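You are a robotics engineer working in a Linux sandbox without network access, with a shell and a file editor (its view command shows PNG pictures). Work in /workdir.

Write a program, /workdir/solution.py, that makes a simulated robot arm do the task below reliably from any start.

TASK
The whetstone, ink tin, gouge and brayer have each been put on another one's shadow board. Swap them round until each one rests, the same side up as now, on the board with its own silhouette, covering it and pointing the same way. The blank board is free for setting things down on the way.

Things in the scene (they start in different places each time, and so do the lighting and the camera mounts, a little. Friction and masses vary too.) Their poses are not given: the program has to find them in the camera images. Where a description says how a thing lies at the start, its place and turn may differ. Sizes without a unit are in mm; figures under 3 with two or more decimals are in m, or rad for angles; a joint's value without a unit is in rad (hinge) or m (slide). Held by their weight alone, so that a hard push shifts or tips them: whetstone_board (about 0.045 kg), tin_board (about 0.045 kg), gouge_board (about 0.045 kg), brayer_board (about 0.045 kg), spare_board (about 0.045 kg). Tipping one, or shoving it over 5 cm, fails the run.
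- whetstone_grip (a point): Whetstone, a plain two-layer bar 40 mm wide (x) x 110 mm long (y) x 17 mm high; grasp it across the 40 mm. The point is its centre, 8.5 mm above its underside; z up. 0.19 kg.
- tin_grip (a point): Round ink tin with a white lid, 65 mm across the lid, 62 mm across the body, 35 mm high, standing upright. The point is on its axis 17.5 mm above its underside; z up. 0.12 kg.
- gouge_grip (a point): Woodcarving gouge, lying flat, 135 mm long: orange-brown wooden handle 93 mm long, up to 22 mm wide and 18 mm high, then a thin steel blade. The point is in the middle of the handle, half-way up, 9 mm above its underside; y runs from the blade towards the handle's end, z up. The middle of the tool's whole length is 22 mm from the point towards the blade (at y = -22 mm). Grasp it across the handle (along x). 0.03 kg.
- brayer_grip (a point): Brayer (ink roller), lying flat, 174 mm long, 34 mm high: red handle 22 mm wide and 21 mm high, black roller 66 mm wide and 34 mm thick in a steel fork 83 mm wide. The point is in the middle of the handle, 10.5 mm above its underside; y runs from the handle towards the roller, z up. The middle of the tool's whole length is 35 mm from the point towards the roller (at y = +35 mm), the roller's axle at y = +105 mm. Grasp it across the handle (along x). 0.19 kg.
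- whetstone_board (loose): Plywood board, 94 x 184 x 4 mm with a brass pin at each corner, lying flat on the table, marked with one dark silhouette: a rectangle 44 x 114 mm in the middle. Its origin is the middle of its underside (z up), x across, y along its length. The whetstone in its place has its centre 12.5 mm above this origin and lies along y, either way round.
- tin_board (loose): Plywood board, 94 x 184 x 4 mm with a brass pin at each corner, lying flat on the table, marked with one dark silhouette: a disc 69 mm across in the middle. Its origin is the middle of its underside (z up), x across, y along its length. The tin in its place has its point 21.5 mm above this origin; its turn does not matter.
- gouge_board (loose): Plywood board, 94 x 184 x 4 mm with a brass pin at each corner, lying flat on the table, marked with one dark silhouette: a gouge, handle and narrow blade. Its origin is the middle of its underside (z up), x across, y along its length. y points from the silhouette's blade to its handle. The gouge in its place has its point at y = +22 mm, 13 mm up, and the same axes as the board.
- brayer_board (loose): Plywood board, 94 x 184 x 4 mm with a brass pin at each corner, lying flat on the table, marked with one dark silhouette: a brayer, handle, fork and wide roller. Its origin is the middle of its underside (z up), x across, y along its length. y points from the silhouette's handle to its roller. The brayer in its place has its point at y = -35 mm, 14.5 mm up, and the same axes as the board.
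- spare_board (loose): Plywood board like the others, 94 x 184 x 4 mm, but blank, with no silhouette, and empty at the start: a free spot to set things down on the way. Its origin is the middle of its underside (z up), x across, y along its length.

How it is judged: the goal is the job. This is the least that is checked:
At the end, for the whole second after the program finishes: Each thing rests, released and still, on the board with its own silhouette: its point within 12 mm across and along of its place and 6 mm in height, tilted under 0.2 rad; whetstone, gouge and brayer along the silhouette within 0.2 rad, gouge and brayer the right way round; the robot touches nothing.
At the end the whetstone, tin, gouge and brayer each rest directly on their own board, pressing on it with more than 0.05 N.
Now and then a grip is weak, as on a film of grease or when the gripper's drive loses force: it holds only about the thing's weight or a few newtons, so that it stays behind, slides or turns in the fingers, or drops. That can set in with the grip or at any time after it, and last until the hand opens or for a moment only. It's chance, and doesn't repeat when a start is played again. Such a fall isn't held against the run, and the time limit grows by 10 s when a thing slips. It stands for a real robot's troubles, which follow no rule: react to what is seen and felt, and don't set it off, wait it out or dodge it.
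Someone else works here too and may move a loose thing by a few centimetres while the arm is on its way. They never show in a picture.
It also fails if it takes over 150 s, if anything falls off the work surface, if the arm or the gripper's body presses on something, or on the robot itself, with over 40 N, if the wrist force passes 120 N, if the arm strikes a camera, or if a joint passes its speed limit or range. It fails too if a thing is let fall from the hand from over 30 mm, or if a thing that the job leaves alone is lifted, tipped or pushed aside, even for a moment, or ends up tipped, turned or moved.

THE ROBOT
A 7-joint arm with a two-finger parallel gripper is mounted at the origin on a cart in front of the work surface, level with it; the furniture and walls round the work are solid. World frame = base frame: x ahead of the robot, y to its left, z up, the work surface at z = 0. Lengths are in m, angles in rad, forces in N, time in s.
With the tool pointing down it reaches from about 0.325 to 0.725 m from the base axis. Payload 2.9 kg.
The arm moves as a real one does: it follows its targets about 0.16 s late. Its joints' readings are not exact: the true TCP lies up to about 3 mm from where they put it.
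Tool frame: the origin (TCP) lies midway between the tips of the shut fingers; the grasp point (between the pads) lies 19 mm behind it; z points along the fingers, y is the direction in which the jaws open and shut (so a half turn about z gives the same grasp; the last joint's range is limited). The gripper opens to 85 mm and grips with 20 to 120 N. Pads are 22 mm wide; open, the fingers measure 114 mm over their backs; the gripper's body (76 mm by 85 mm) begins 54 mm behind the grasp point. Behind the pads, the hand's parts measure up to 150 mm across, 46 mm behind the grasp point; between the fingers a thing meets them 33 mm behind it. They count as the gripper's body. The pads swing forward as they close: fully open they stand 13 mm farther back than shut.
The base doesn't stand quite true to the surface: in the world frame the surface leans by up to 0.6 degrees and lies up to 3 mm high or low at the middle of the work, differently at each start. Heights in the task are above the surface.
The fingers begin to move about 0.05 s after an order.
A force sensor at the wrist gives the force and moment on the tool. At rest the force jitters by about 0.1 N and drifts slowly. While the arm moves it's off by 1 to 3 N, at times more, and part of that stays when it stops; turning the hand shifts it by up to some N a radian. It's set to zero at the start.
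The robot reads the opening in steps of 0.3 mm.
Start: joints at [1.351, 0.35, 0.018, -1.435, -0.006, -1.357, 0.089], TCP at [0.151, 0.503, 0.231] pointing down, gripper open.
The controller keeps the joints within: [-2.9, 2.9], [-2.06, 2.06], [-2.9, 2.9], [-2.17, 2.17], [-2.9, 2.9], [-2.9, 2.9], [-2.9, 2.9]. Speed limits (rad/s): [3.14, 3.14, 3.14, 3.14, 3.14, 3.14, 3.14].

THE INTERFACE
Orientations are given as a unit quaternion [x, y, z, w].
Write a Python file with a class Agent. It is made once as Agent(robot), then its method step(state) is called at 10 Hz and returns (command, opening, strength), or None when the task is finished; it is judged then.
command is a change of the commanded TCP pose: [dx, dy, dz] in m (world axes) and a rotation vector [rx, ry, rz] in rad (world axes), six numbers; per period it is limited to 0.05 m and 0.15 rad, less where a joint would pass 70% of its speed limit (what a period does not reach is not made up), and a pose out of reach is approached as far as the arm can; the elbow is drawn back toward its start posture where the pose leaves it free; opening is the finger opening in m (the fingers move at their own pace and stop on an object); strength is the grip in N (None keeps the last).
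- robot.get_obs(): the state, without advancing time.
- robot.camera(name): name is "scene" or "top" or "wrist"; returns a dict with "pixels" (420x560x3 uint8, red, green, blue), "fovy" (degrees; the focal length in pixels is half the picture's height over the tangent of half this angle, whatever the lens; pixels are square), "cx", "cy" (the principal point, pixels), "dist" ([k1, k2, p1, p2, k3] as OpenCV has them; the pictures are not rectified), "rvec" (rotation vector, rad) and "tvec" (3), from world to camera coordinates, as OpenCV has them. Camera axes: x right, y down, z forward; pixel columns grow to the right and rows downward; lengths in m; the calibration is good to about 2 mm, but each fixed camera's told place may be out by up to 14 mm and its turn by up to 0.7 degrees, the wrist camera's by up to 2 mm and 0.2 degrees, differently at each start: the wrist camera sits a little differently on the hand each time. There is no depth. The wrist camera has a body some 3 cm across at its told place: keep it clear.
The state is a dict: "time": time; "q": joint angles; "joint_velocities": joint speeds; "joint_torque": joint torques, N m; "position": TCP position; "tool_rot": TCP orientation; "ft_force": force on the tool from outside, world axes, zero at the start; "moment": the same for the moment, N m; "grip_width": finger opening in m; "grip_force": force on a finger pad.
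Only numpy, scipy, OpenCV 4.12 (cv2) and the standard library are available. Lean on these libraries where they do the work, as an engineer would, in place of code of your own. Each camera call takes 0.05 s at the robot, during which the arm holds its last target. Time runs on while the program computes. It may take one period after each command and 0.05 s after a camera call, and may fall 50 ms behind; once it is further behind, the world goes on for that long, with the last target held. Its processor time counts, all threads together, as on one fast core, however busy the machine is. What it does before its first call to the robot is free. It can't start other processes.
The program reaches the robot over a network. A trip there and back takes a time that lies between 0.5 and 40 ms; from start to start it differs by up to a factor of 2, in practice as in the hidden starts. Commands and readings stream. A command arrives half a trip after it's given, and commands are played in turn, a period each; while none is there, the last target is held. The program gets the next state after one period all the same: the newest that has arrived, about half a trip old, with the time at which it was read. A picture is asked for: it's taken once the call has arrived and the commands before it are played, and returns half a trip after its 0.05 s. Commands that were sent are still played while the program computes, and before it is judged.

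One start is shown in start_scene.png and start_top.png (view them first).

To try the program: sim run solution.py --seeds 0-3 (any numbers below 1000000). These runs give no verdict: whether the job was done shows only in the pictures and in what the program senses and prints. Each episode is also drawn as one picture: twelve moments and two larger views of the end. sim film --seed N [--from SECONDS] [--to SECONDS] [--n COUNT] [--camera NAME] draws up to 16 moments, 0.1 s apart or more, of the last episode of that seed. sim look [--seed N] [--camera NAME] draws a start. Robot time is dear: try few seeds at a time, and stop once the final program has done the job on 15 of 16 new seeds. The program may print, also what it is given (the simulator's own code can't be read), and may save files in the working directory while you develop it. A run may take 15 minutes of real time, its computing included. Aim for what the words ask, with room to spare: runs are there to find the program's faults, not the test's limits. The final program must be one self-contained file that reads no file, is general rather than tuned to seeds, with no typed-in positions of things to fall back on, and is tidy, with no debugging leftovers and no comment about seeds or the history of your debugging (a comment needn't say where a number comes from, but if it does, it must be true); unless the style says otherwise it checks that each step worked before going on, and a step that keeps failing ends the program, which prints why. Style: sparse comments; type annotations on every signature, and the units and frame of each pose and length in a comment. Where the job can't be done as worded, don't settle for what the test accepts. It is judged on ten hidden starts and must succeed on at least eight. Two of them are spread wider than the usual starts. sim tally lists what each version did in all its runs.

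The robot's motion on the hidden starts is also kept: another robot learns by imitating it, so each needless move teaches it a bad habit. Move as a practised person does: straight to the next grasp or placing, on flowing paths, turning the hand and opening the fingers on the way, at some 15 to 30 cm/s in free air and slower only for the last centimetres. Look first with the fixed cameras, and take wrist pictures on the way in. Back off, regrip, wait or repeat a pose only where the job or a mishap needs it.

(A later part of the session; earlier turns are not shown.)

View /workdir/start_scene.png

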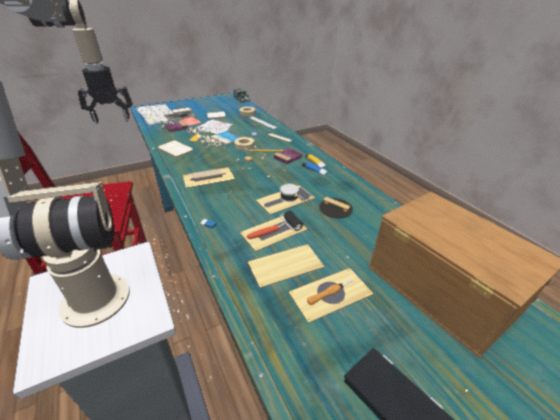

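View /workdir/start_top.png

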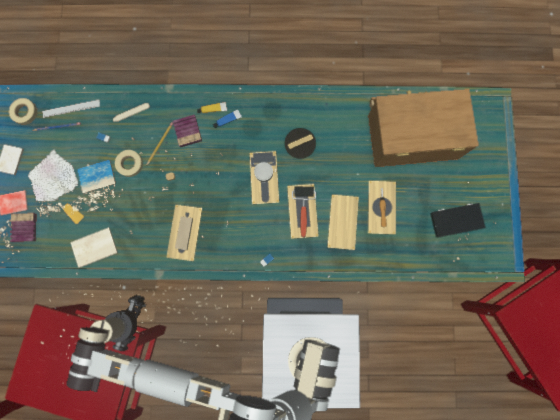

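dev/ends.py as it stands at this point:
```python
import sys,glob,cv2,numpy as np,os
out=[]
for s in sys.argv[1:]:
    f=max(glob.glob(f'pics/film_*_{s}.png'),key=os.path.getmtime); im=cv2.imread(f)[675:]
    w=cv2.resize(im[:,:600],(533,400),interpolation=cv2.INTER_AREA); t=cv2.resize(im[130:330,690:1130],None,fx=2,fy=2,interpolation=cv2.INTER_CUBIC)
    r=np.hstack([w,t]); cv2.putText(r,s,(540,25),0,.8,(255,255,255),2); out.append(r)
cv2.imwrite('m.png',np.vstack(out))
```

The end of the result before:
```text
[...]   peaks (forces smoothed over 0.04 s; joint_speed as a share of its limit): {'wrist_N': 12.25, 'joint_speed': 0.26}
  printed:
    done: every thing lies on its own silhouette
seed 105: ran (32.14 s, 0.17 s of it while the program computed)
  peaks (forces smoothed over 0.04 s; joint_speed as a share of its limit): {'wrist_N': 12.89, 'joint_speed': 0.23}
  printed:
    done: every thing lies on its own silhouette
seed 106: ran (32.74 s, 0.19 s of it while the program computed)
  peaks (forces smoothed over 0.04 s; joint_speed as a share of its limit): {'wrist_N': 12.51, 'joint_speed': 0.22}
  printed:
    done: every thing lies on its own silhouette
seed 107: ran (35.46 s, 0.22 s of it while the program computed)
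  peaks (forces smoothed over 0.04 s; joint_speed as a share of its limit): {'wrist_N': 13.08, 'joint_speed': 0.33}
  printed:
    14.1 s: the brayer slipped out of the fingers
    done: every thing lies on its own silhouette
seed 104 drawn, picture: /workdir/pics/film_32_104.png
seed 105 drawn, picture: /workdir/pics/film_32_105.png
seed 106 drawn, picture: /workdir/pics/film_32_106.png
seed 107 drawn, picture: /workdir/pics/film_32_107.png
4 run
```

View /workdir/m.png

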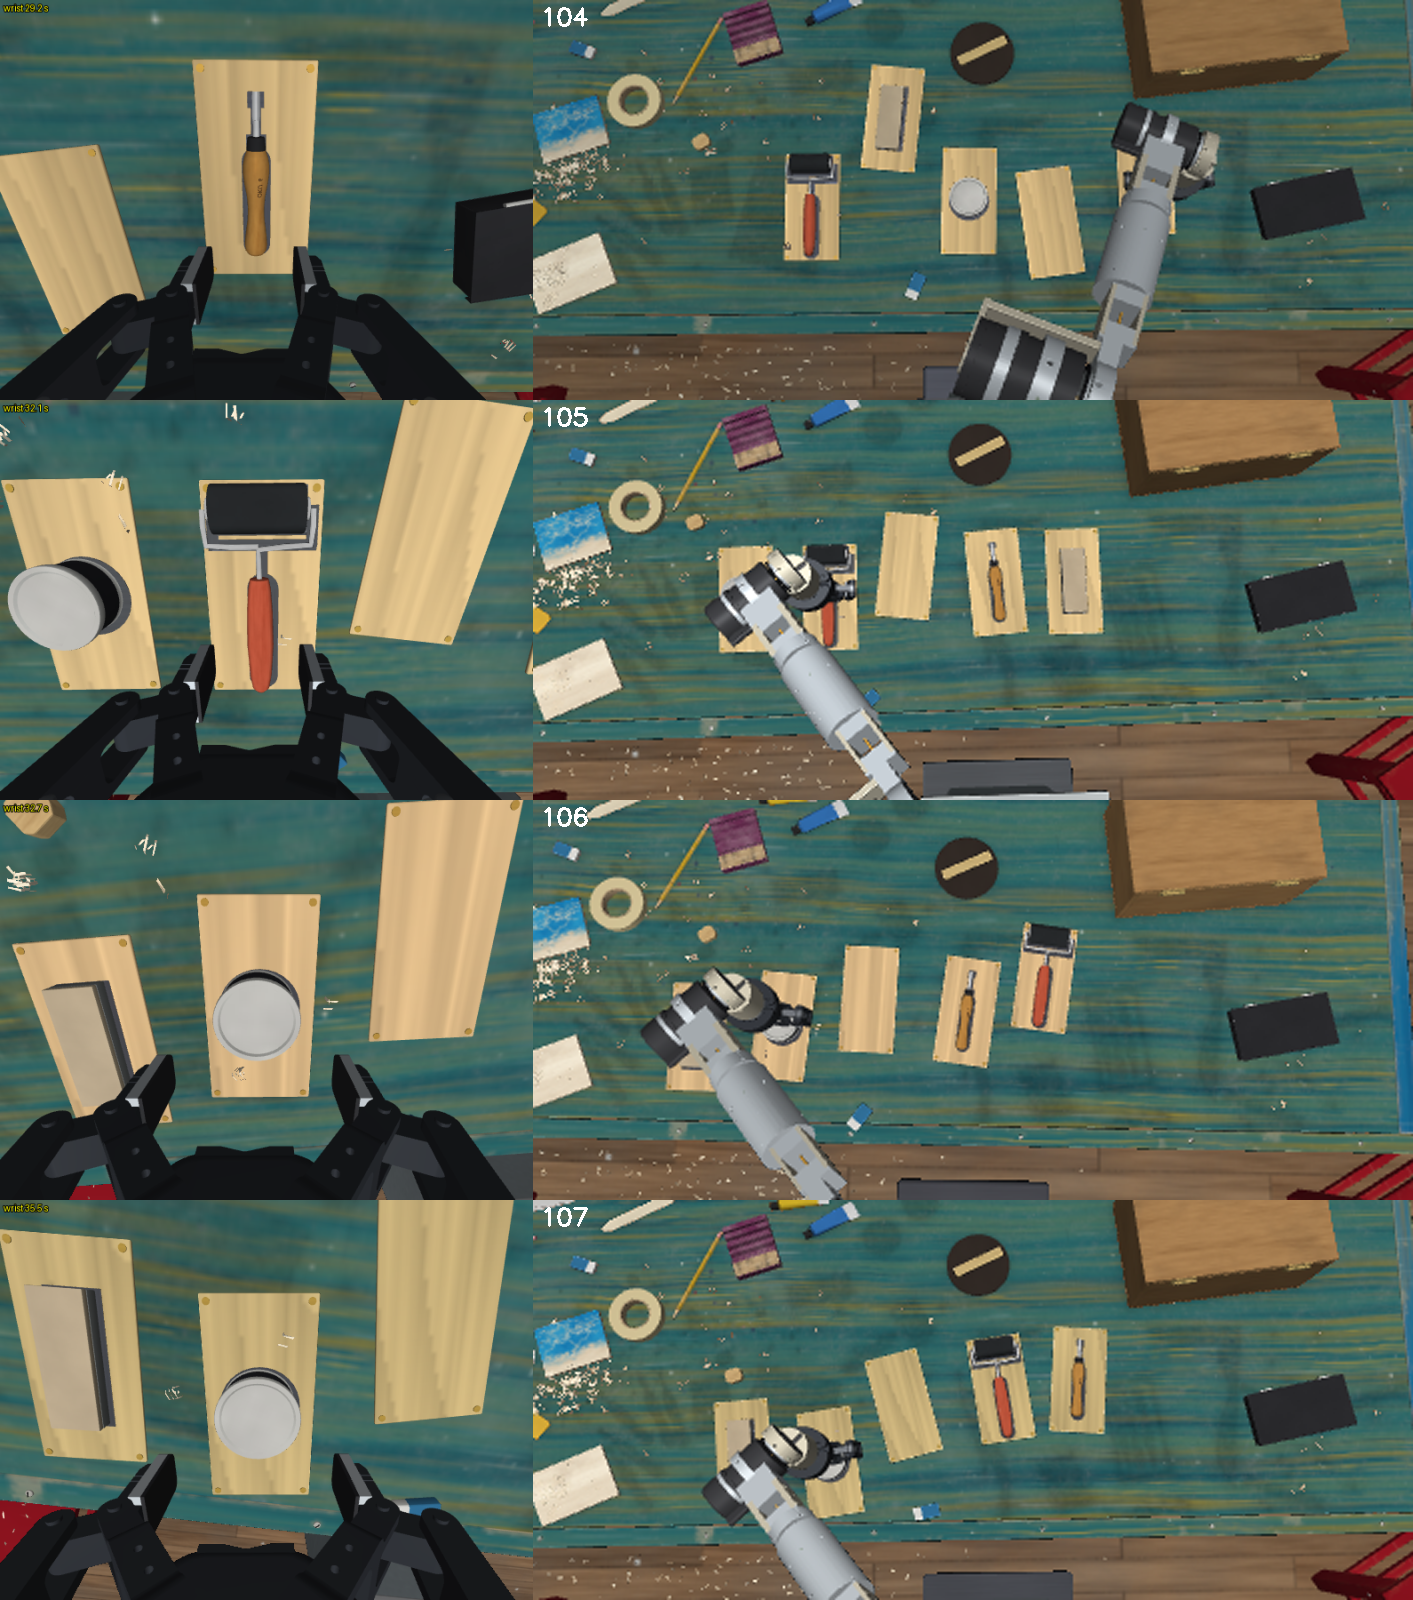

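```bash
cd /workdir && sim run solution.py --seeds 108-111 && python3 dev/ends.py 108 109 110 111
```

View /workdir/m.png

```text
seed 108: ran (31.84 s, 0.2 s of it while the program computed)
  peaks (forces smoothed over 0.04 s; joint_speed as a share of its limit): {'wrist_N': 10.63, 'joint_speed': 0.3}
  printed:
    18.6 s: the tin slipped out of the fingers
    done: every thing lies on its own silhouette
seed 109: ran (29.41 s, 0.16 s of it while the program computed)
  peaks (forces smoothed over 0.04 s; joint_speed as a share of its limit): {'wrist_N': 10.16, 'joint_speed': 0.28}
  printed:
    done: every thing lies on its own silhouette
seed 110: ran (33.98 s, 0.19 s of it while the program computed)
  peaks (forces smoothed over 0.04 s; joint_speed as a share of its limit): {'wrist_N': 11.98, 'joint_speed': 0.25}
  printed:
    27.3 s: the brayer slipped out of the fingers
    done: every thing lies on its own silhouette
seed 111: ran (40.55 s, 0.31 s of it while the program computed)
  peaks (forces smoothed over 0.04 s; joint_speed as a share of its limit): {'wrist_N': 16.85, 'joint_speed': 0.29}
  printed:
    8.8 s: the brayer slipped out of the fingers
    27.7 s: the whetstone slipped out of the fingers
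    done: every thing lies on its own silhouette
seed 108 drawn, picture: /workdir/pics/film_36_108.png
seed 109 drawn, picture: /workdir/pics/film_36_109.png
seed 110 drawn, picture: /workdir/pics/film_36_110.png
seed 111 drawn, picture: /workdir/pics/film_36_111.png
4 run
```

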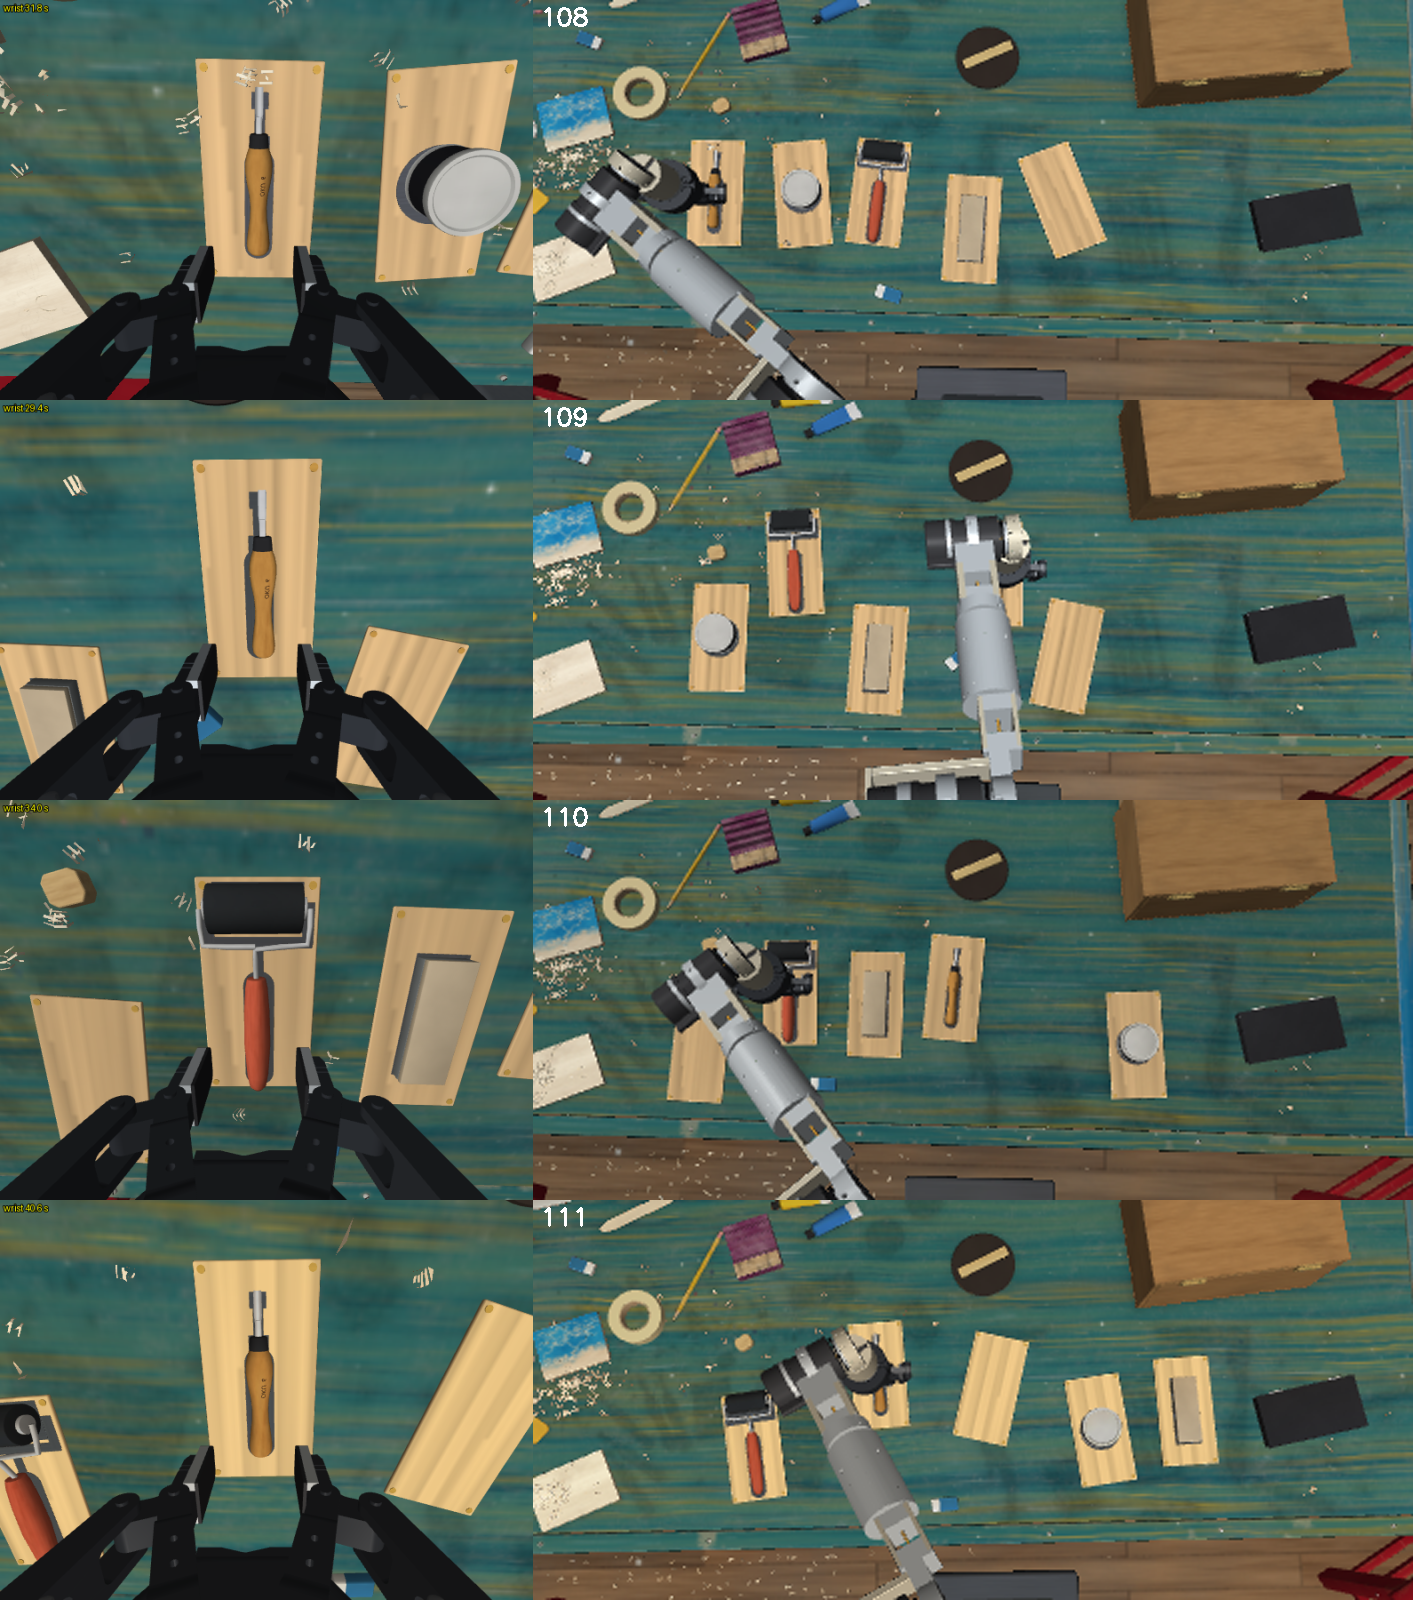

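```bash
cd /workdir && sim film --seed 111 --from 7.4 --to 11.9 --n 16 --camera wrist; sim run solution.py --seeds 112-115 && python3 dev/ends.py 112 113 114 115; cp $(ls -t pics/part_*_111.png | head -1) p.png
```

View /workdir/m.png

View /workdir/p.png

```text
picture: /workdir/pics/part_4_111.png
seed 112: ran (32.17 s, 0.14 s of it while the program computed)
  peaks (forces smoothed over 0.04 s; joint_speed as a share of its limit): {'wrist_N': 20.15, 'joint_speed': 0.2}
  printed:
    24.2 s: the tin slipped out of the fingers
    done: every thing lies on its own silhouette
seed 113: ran (28.38 s, 0.17 s of it while the program computed)
  peaks (forces smoothed over 0.04 s; joint_speed as a share of its limit): {'wrist_N': 15.94, 'joint_speed': 0.25}
  printed:
    done: every thing lies on its own silhouette
seed 114: ran (30.12 s, 0.19 s of it while the program computed)
  peaks (forces smoothed over 0.04 s; joint_speed as a share of its limit): {'wrist_N': 15.13, 'joint_speed': 0.24}
  printed:
    done: every thing lies on its own silhouette
seed 115: ran (33.25 s, 0.12 s of it while the program computed)
  peaks (forces smoothed over 0.04 s; joint_speed as a share of its limit): {'wrist_N': 15.1, 'joint_speed': 0.27}
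  printed:
    done: every thing lies on its own silhouette
seed 112 drawn, picture: /workdir/pics/film_40_112.png
seed 113 drawn, picture: /workdir/pics/film_40_113.png
seed 114 drawn, picture: /workdir/pics/film_40_114.png
seed 115 drawn, picture: /workdir/pics/film_40_115.png
4 run
```

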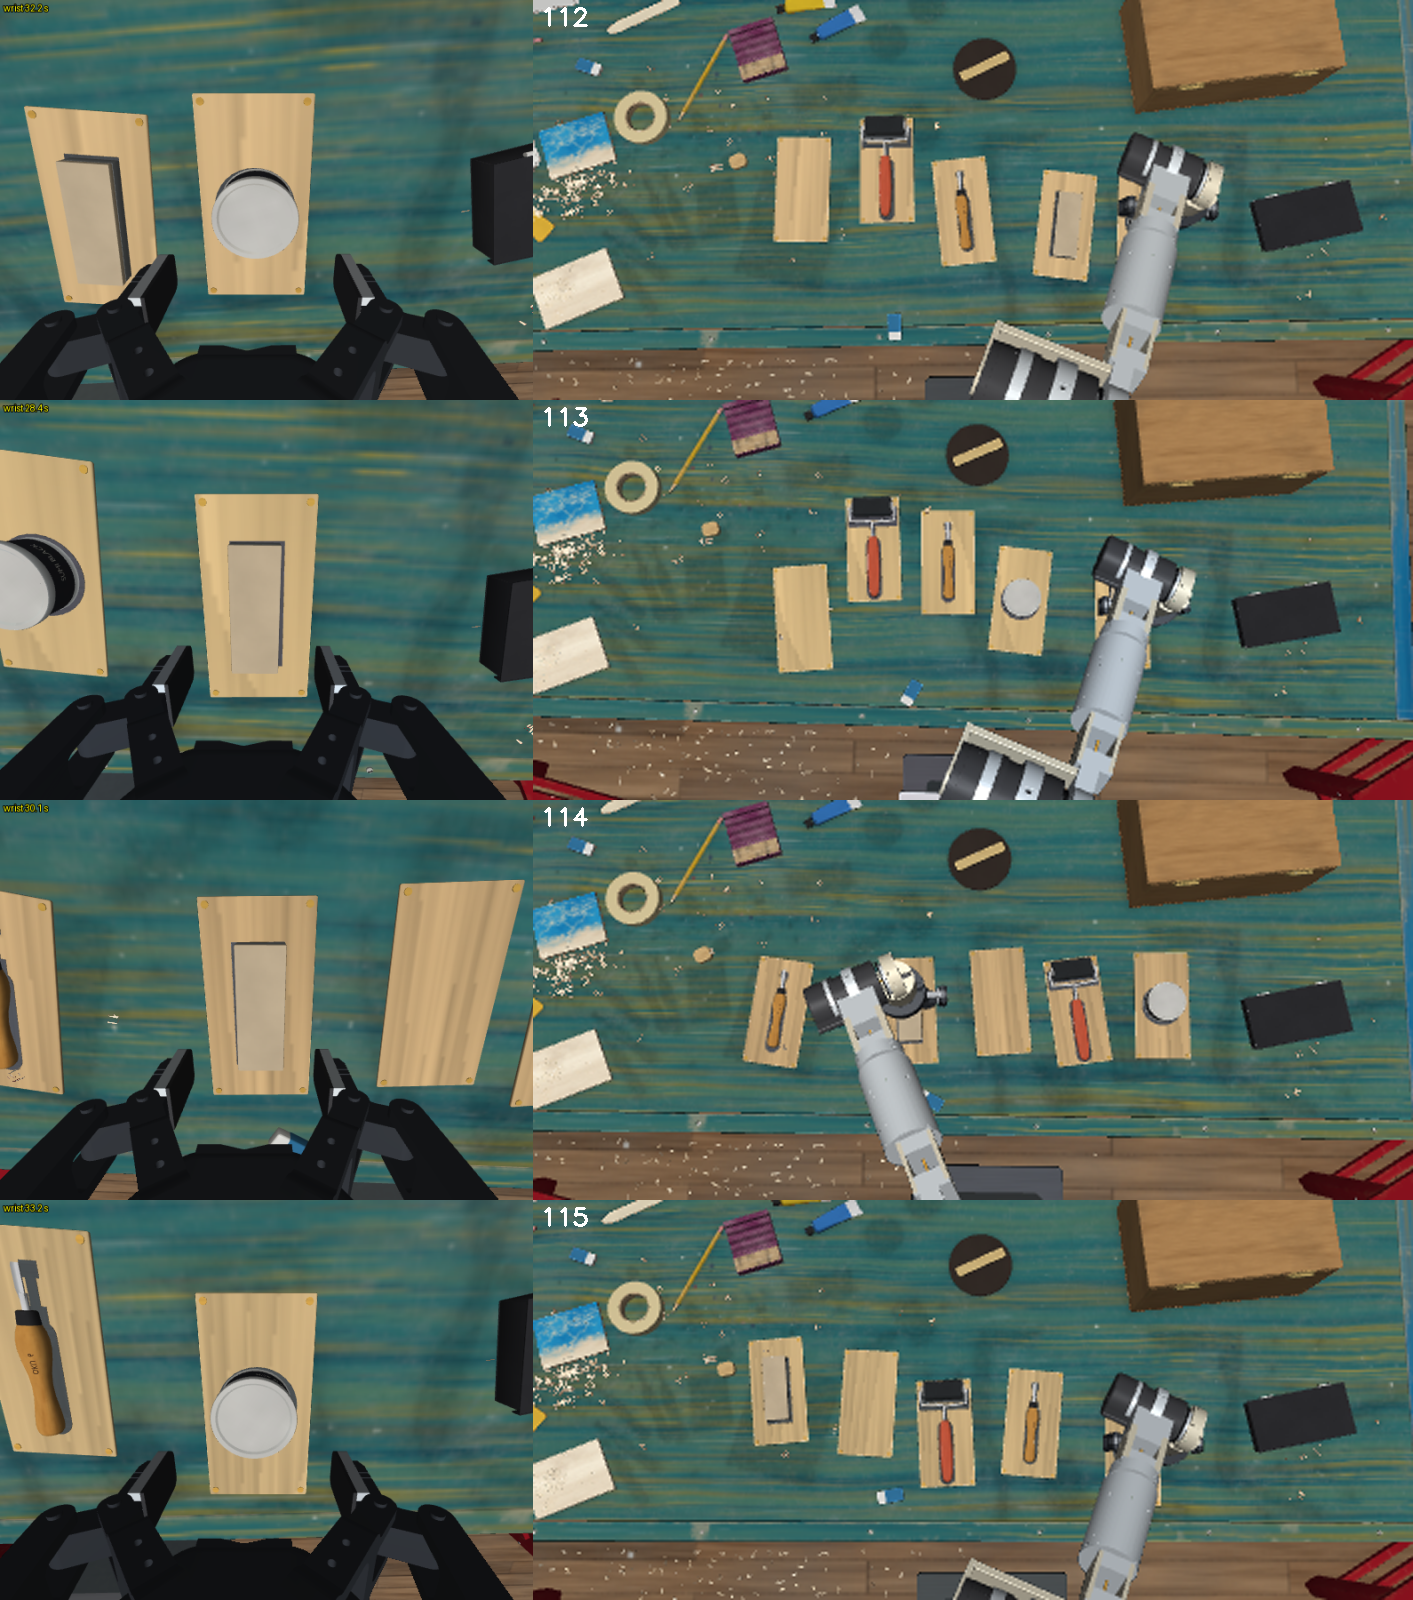

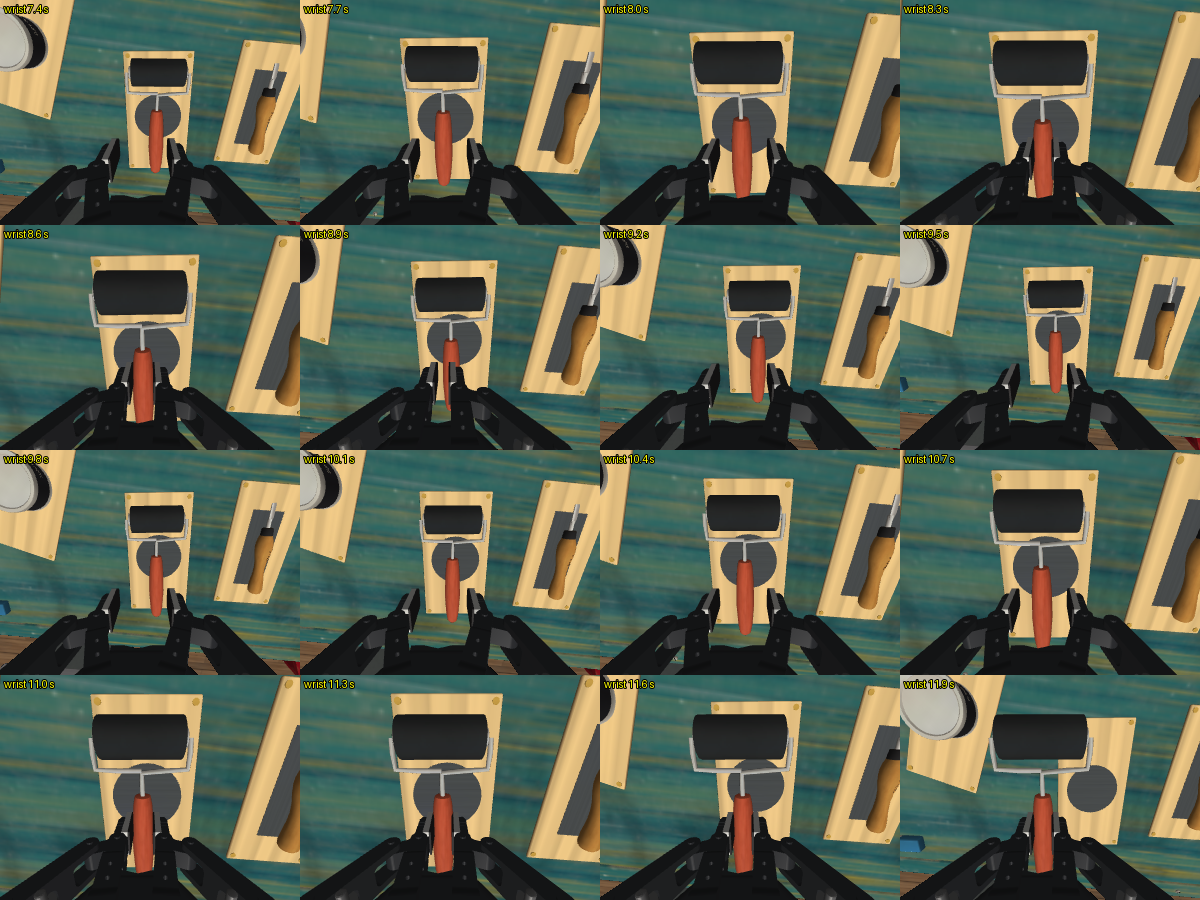

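```bash
cd /workdir && sim run solution.py --seeds 116-119 && python3 dev/ends.py 116 117 118 119; sim tally
```

View /workdir/m.png

```text
seed 116: ran (35.18 s, 0.27 s of it while the program computed)
  peaks (forces smoothed over 0.04 s; joint_speed as a share of its limit): {'wrist_N': 15.86, 'joint_speed': 0.28}
  printed:
    done: every thing lies on its own silhouette
seed 117: ran (35.91 s, 0.14 s of it while the program computed)
  peaks (forces smoothed over 0.04 s; joint_speed as a share of its limit): {'wrist_N': 19.73, 'joint_speed': 0.26}
  printed:
    done: every thing lies on its own silhouette
seed 118: ran (38.63 s, 0.24 s of it while the program computed)
  peaks (forces smoothed over 0.04 s; joint_speed as a share of its limit): {'wrist_N': 38.44, 'joint_speed': 0.28}
  printed:
    done: every thing lies on its own silhouette
seed 119: ran (36.55 s, 0.2 s of it while the program computed)
  peaks (forces smoothed over 0.04 s; joint_speed as a share of its limit): {'wrist_N': 26.01, 'joint_speed': 0.2}
  printed:
    done: every thing lies on its own silhouette
seed 116 drawn, picture: /workdir/pics/film_44_116.png
seed 117 drawn, picture: /workdir/pics/film_44_117.png
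seed 118 drawn, picture: /workdir/pics/film_44_118.png
seed 119 drawn, picture: /workdir/pics/film_44_119.png
4 run
versions 1-3: 4 runs
version 4, dev/logged.py: 4 runs, on seeds 1-4; peak wrist force 20 N, highest fall 1 mm, largest shift of a thing to be left alone 2 mm
version 5, dev/logged.py: 6 runs, on seeds 5-10; peak wrist force 24 N, highest fall 0 mm, largest shift of a thing to be left alone 1 mm
version 6, dev/logged.py: 2 runs, on seeds 11-12; peak wrist force 14 N, highest fall 3 mm, largest shift of a thing to be left alone 4 mm
version 7, dev/disturbed.py: 2 runs, on seeds 13-14; peak wrist force 26 N, highest fall 46 mm, largest shift of a thing to be left alone 4 mm
version 8, dev/disturbed.py: 1 runs, on seeds 23; peak wrist force 20 N, highest fall 34 mm, largest shift of a thing to be left alone 0 mm
version 9, dev/disturbed.py: 1 runs, on seeds 27; peak wrist force 23 N, highest fall 24 mm, largest shift of a thing to be left alone 0 mm
version 10, dev/disturbed.py: 1 runs, on seeds 13; peak wrist force 18 N, highest fall 0 mm, largest shift of a thing to be left alone 0 mm
version 11, dev/disturbed.py: 1 runs, on seeds 13; peak wrist force 17 N, highest fall 8 mm, largest shift of a thing to be left alone 0 mm
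version 12, dev/disturbed.py: 1 runs, on seeds 13; peak wrist force 17 N, highest fall 4 mm, largest shift of a thing to be left alone 8 mm
version 13, solution.py: 4 runs, on seeds 100-103; peak wrist force 18 N, highest fall 0 mm, largest shift of a thing to be left alone 7 mm
version 14, dev/logged.py: 1 runs, on seeds 102; peak wrist force 24 N, highest fall 0 mm, largest shift of a thing to be left alone 2 mm
version 15, solution.py as it stands: 16 runs, on seeds 104-119; peak wrist force 38 N, highest fall 1 mm, largest shift of a thing to be left alone 6 mm
```

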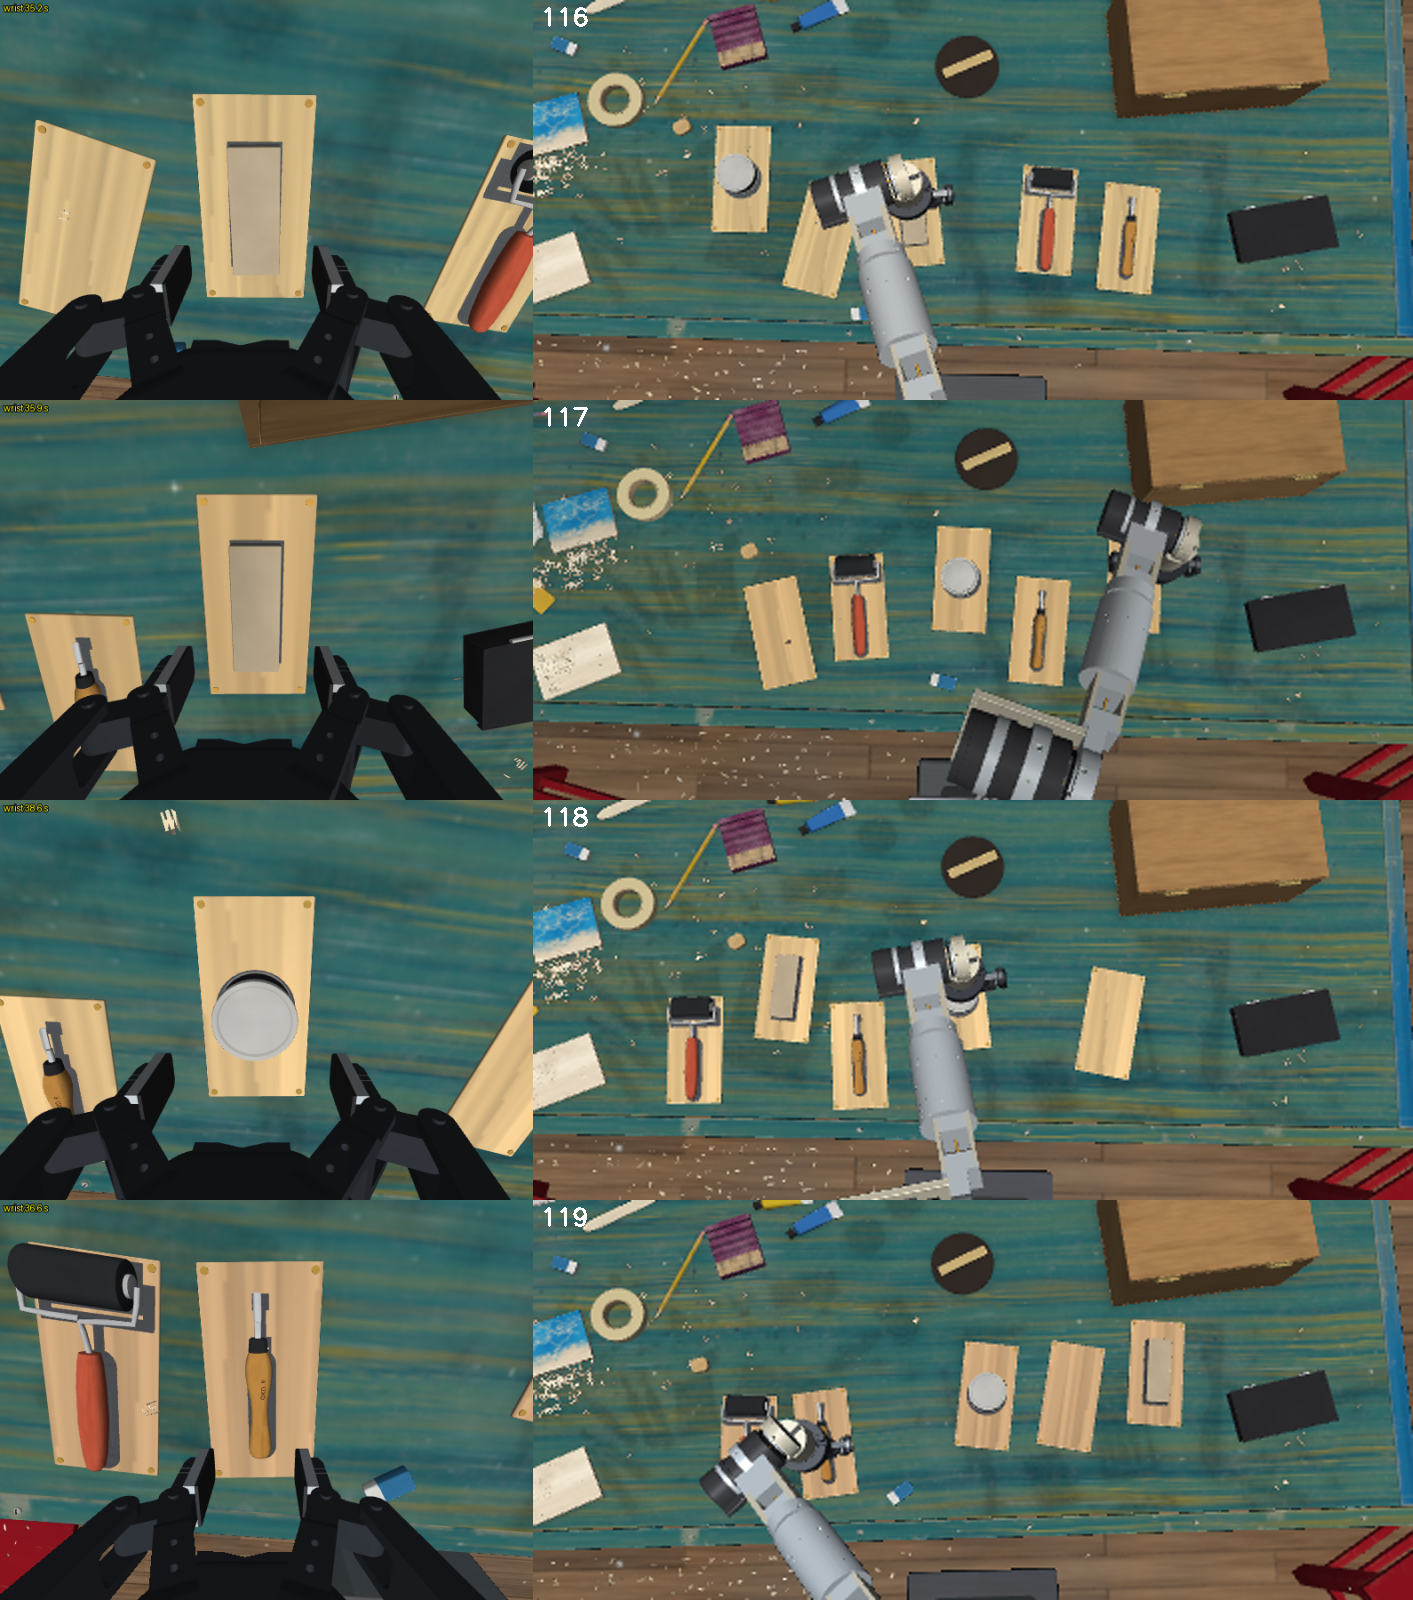

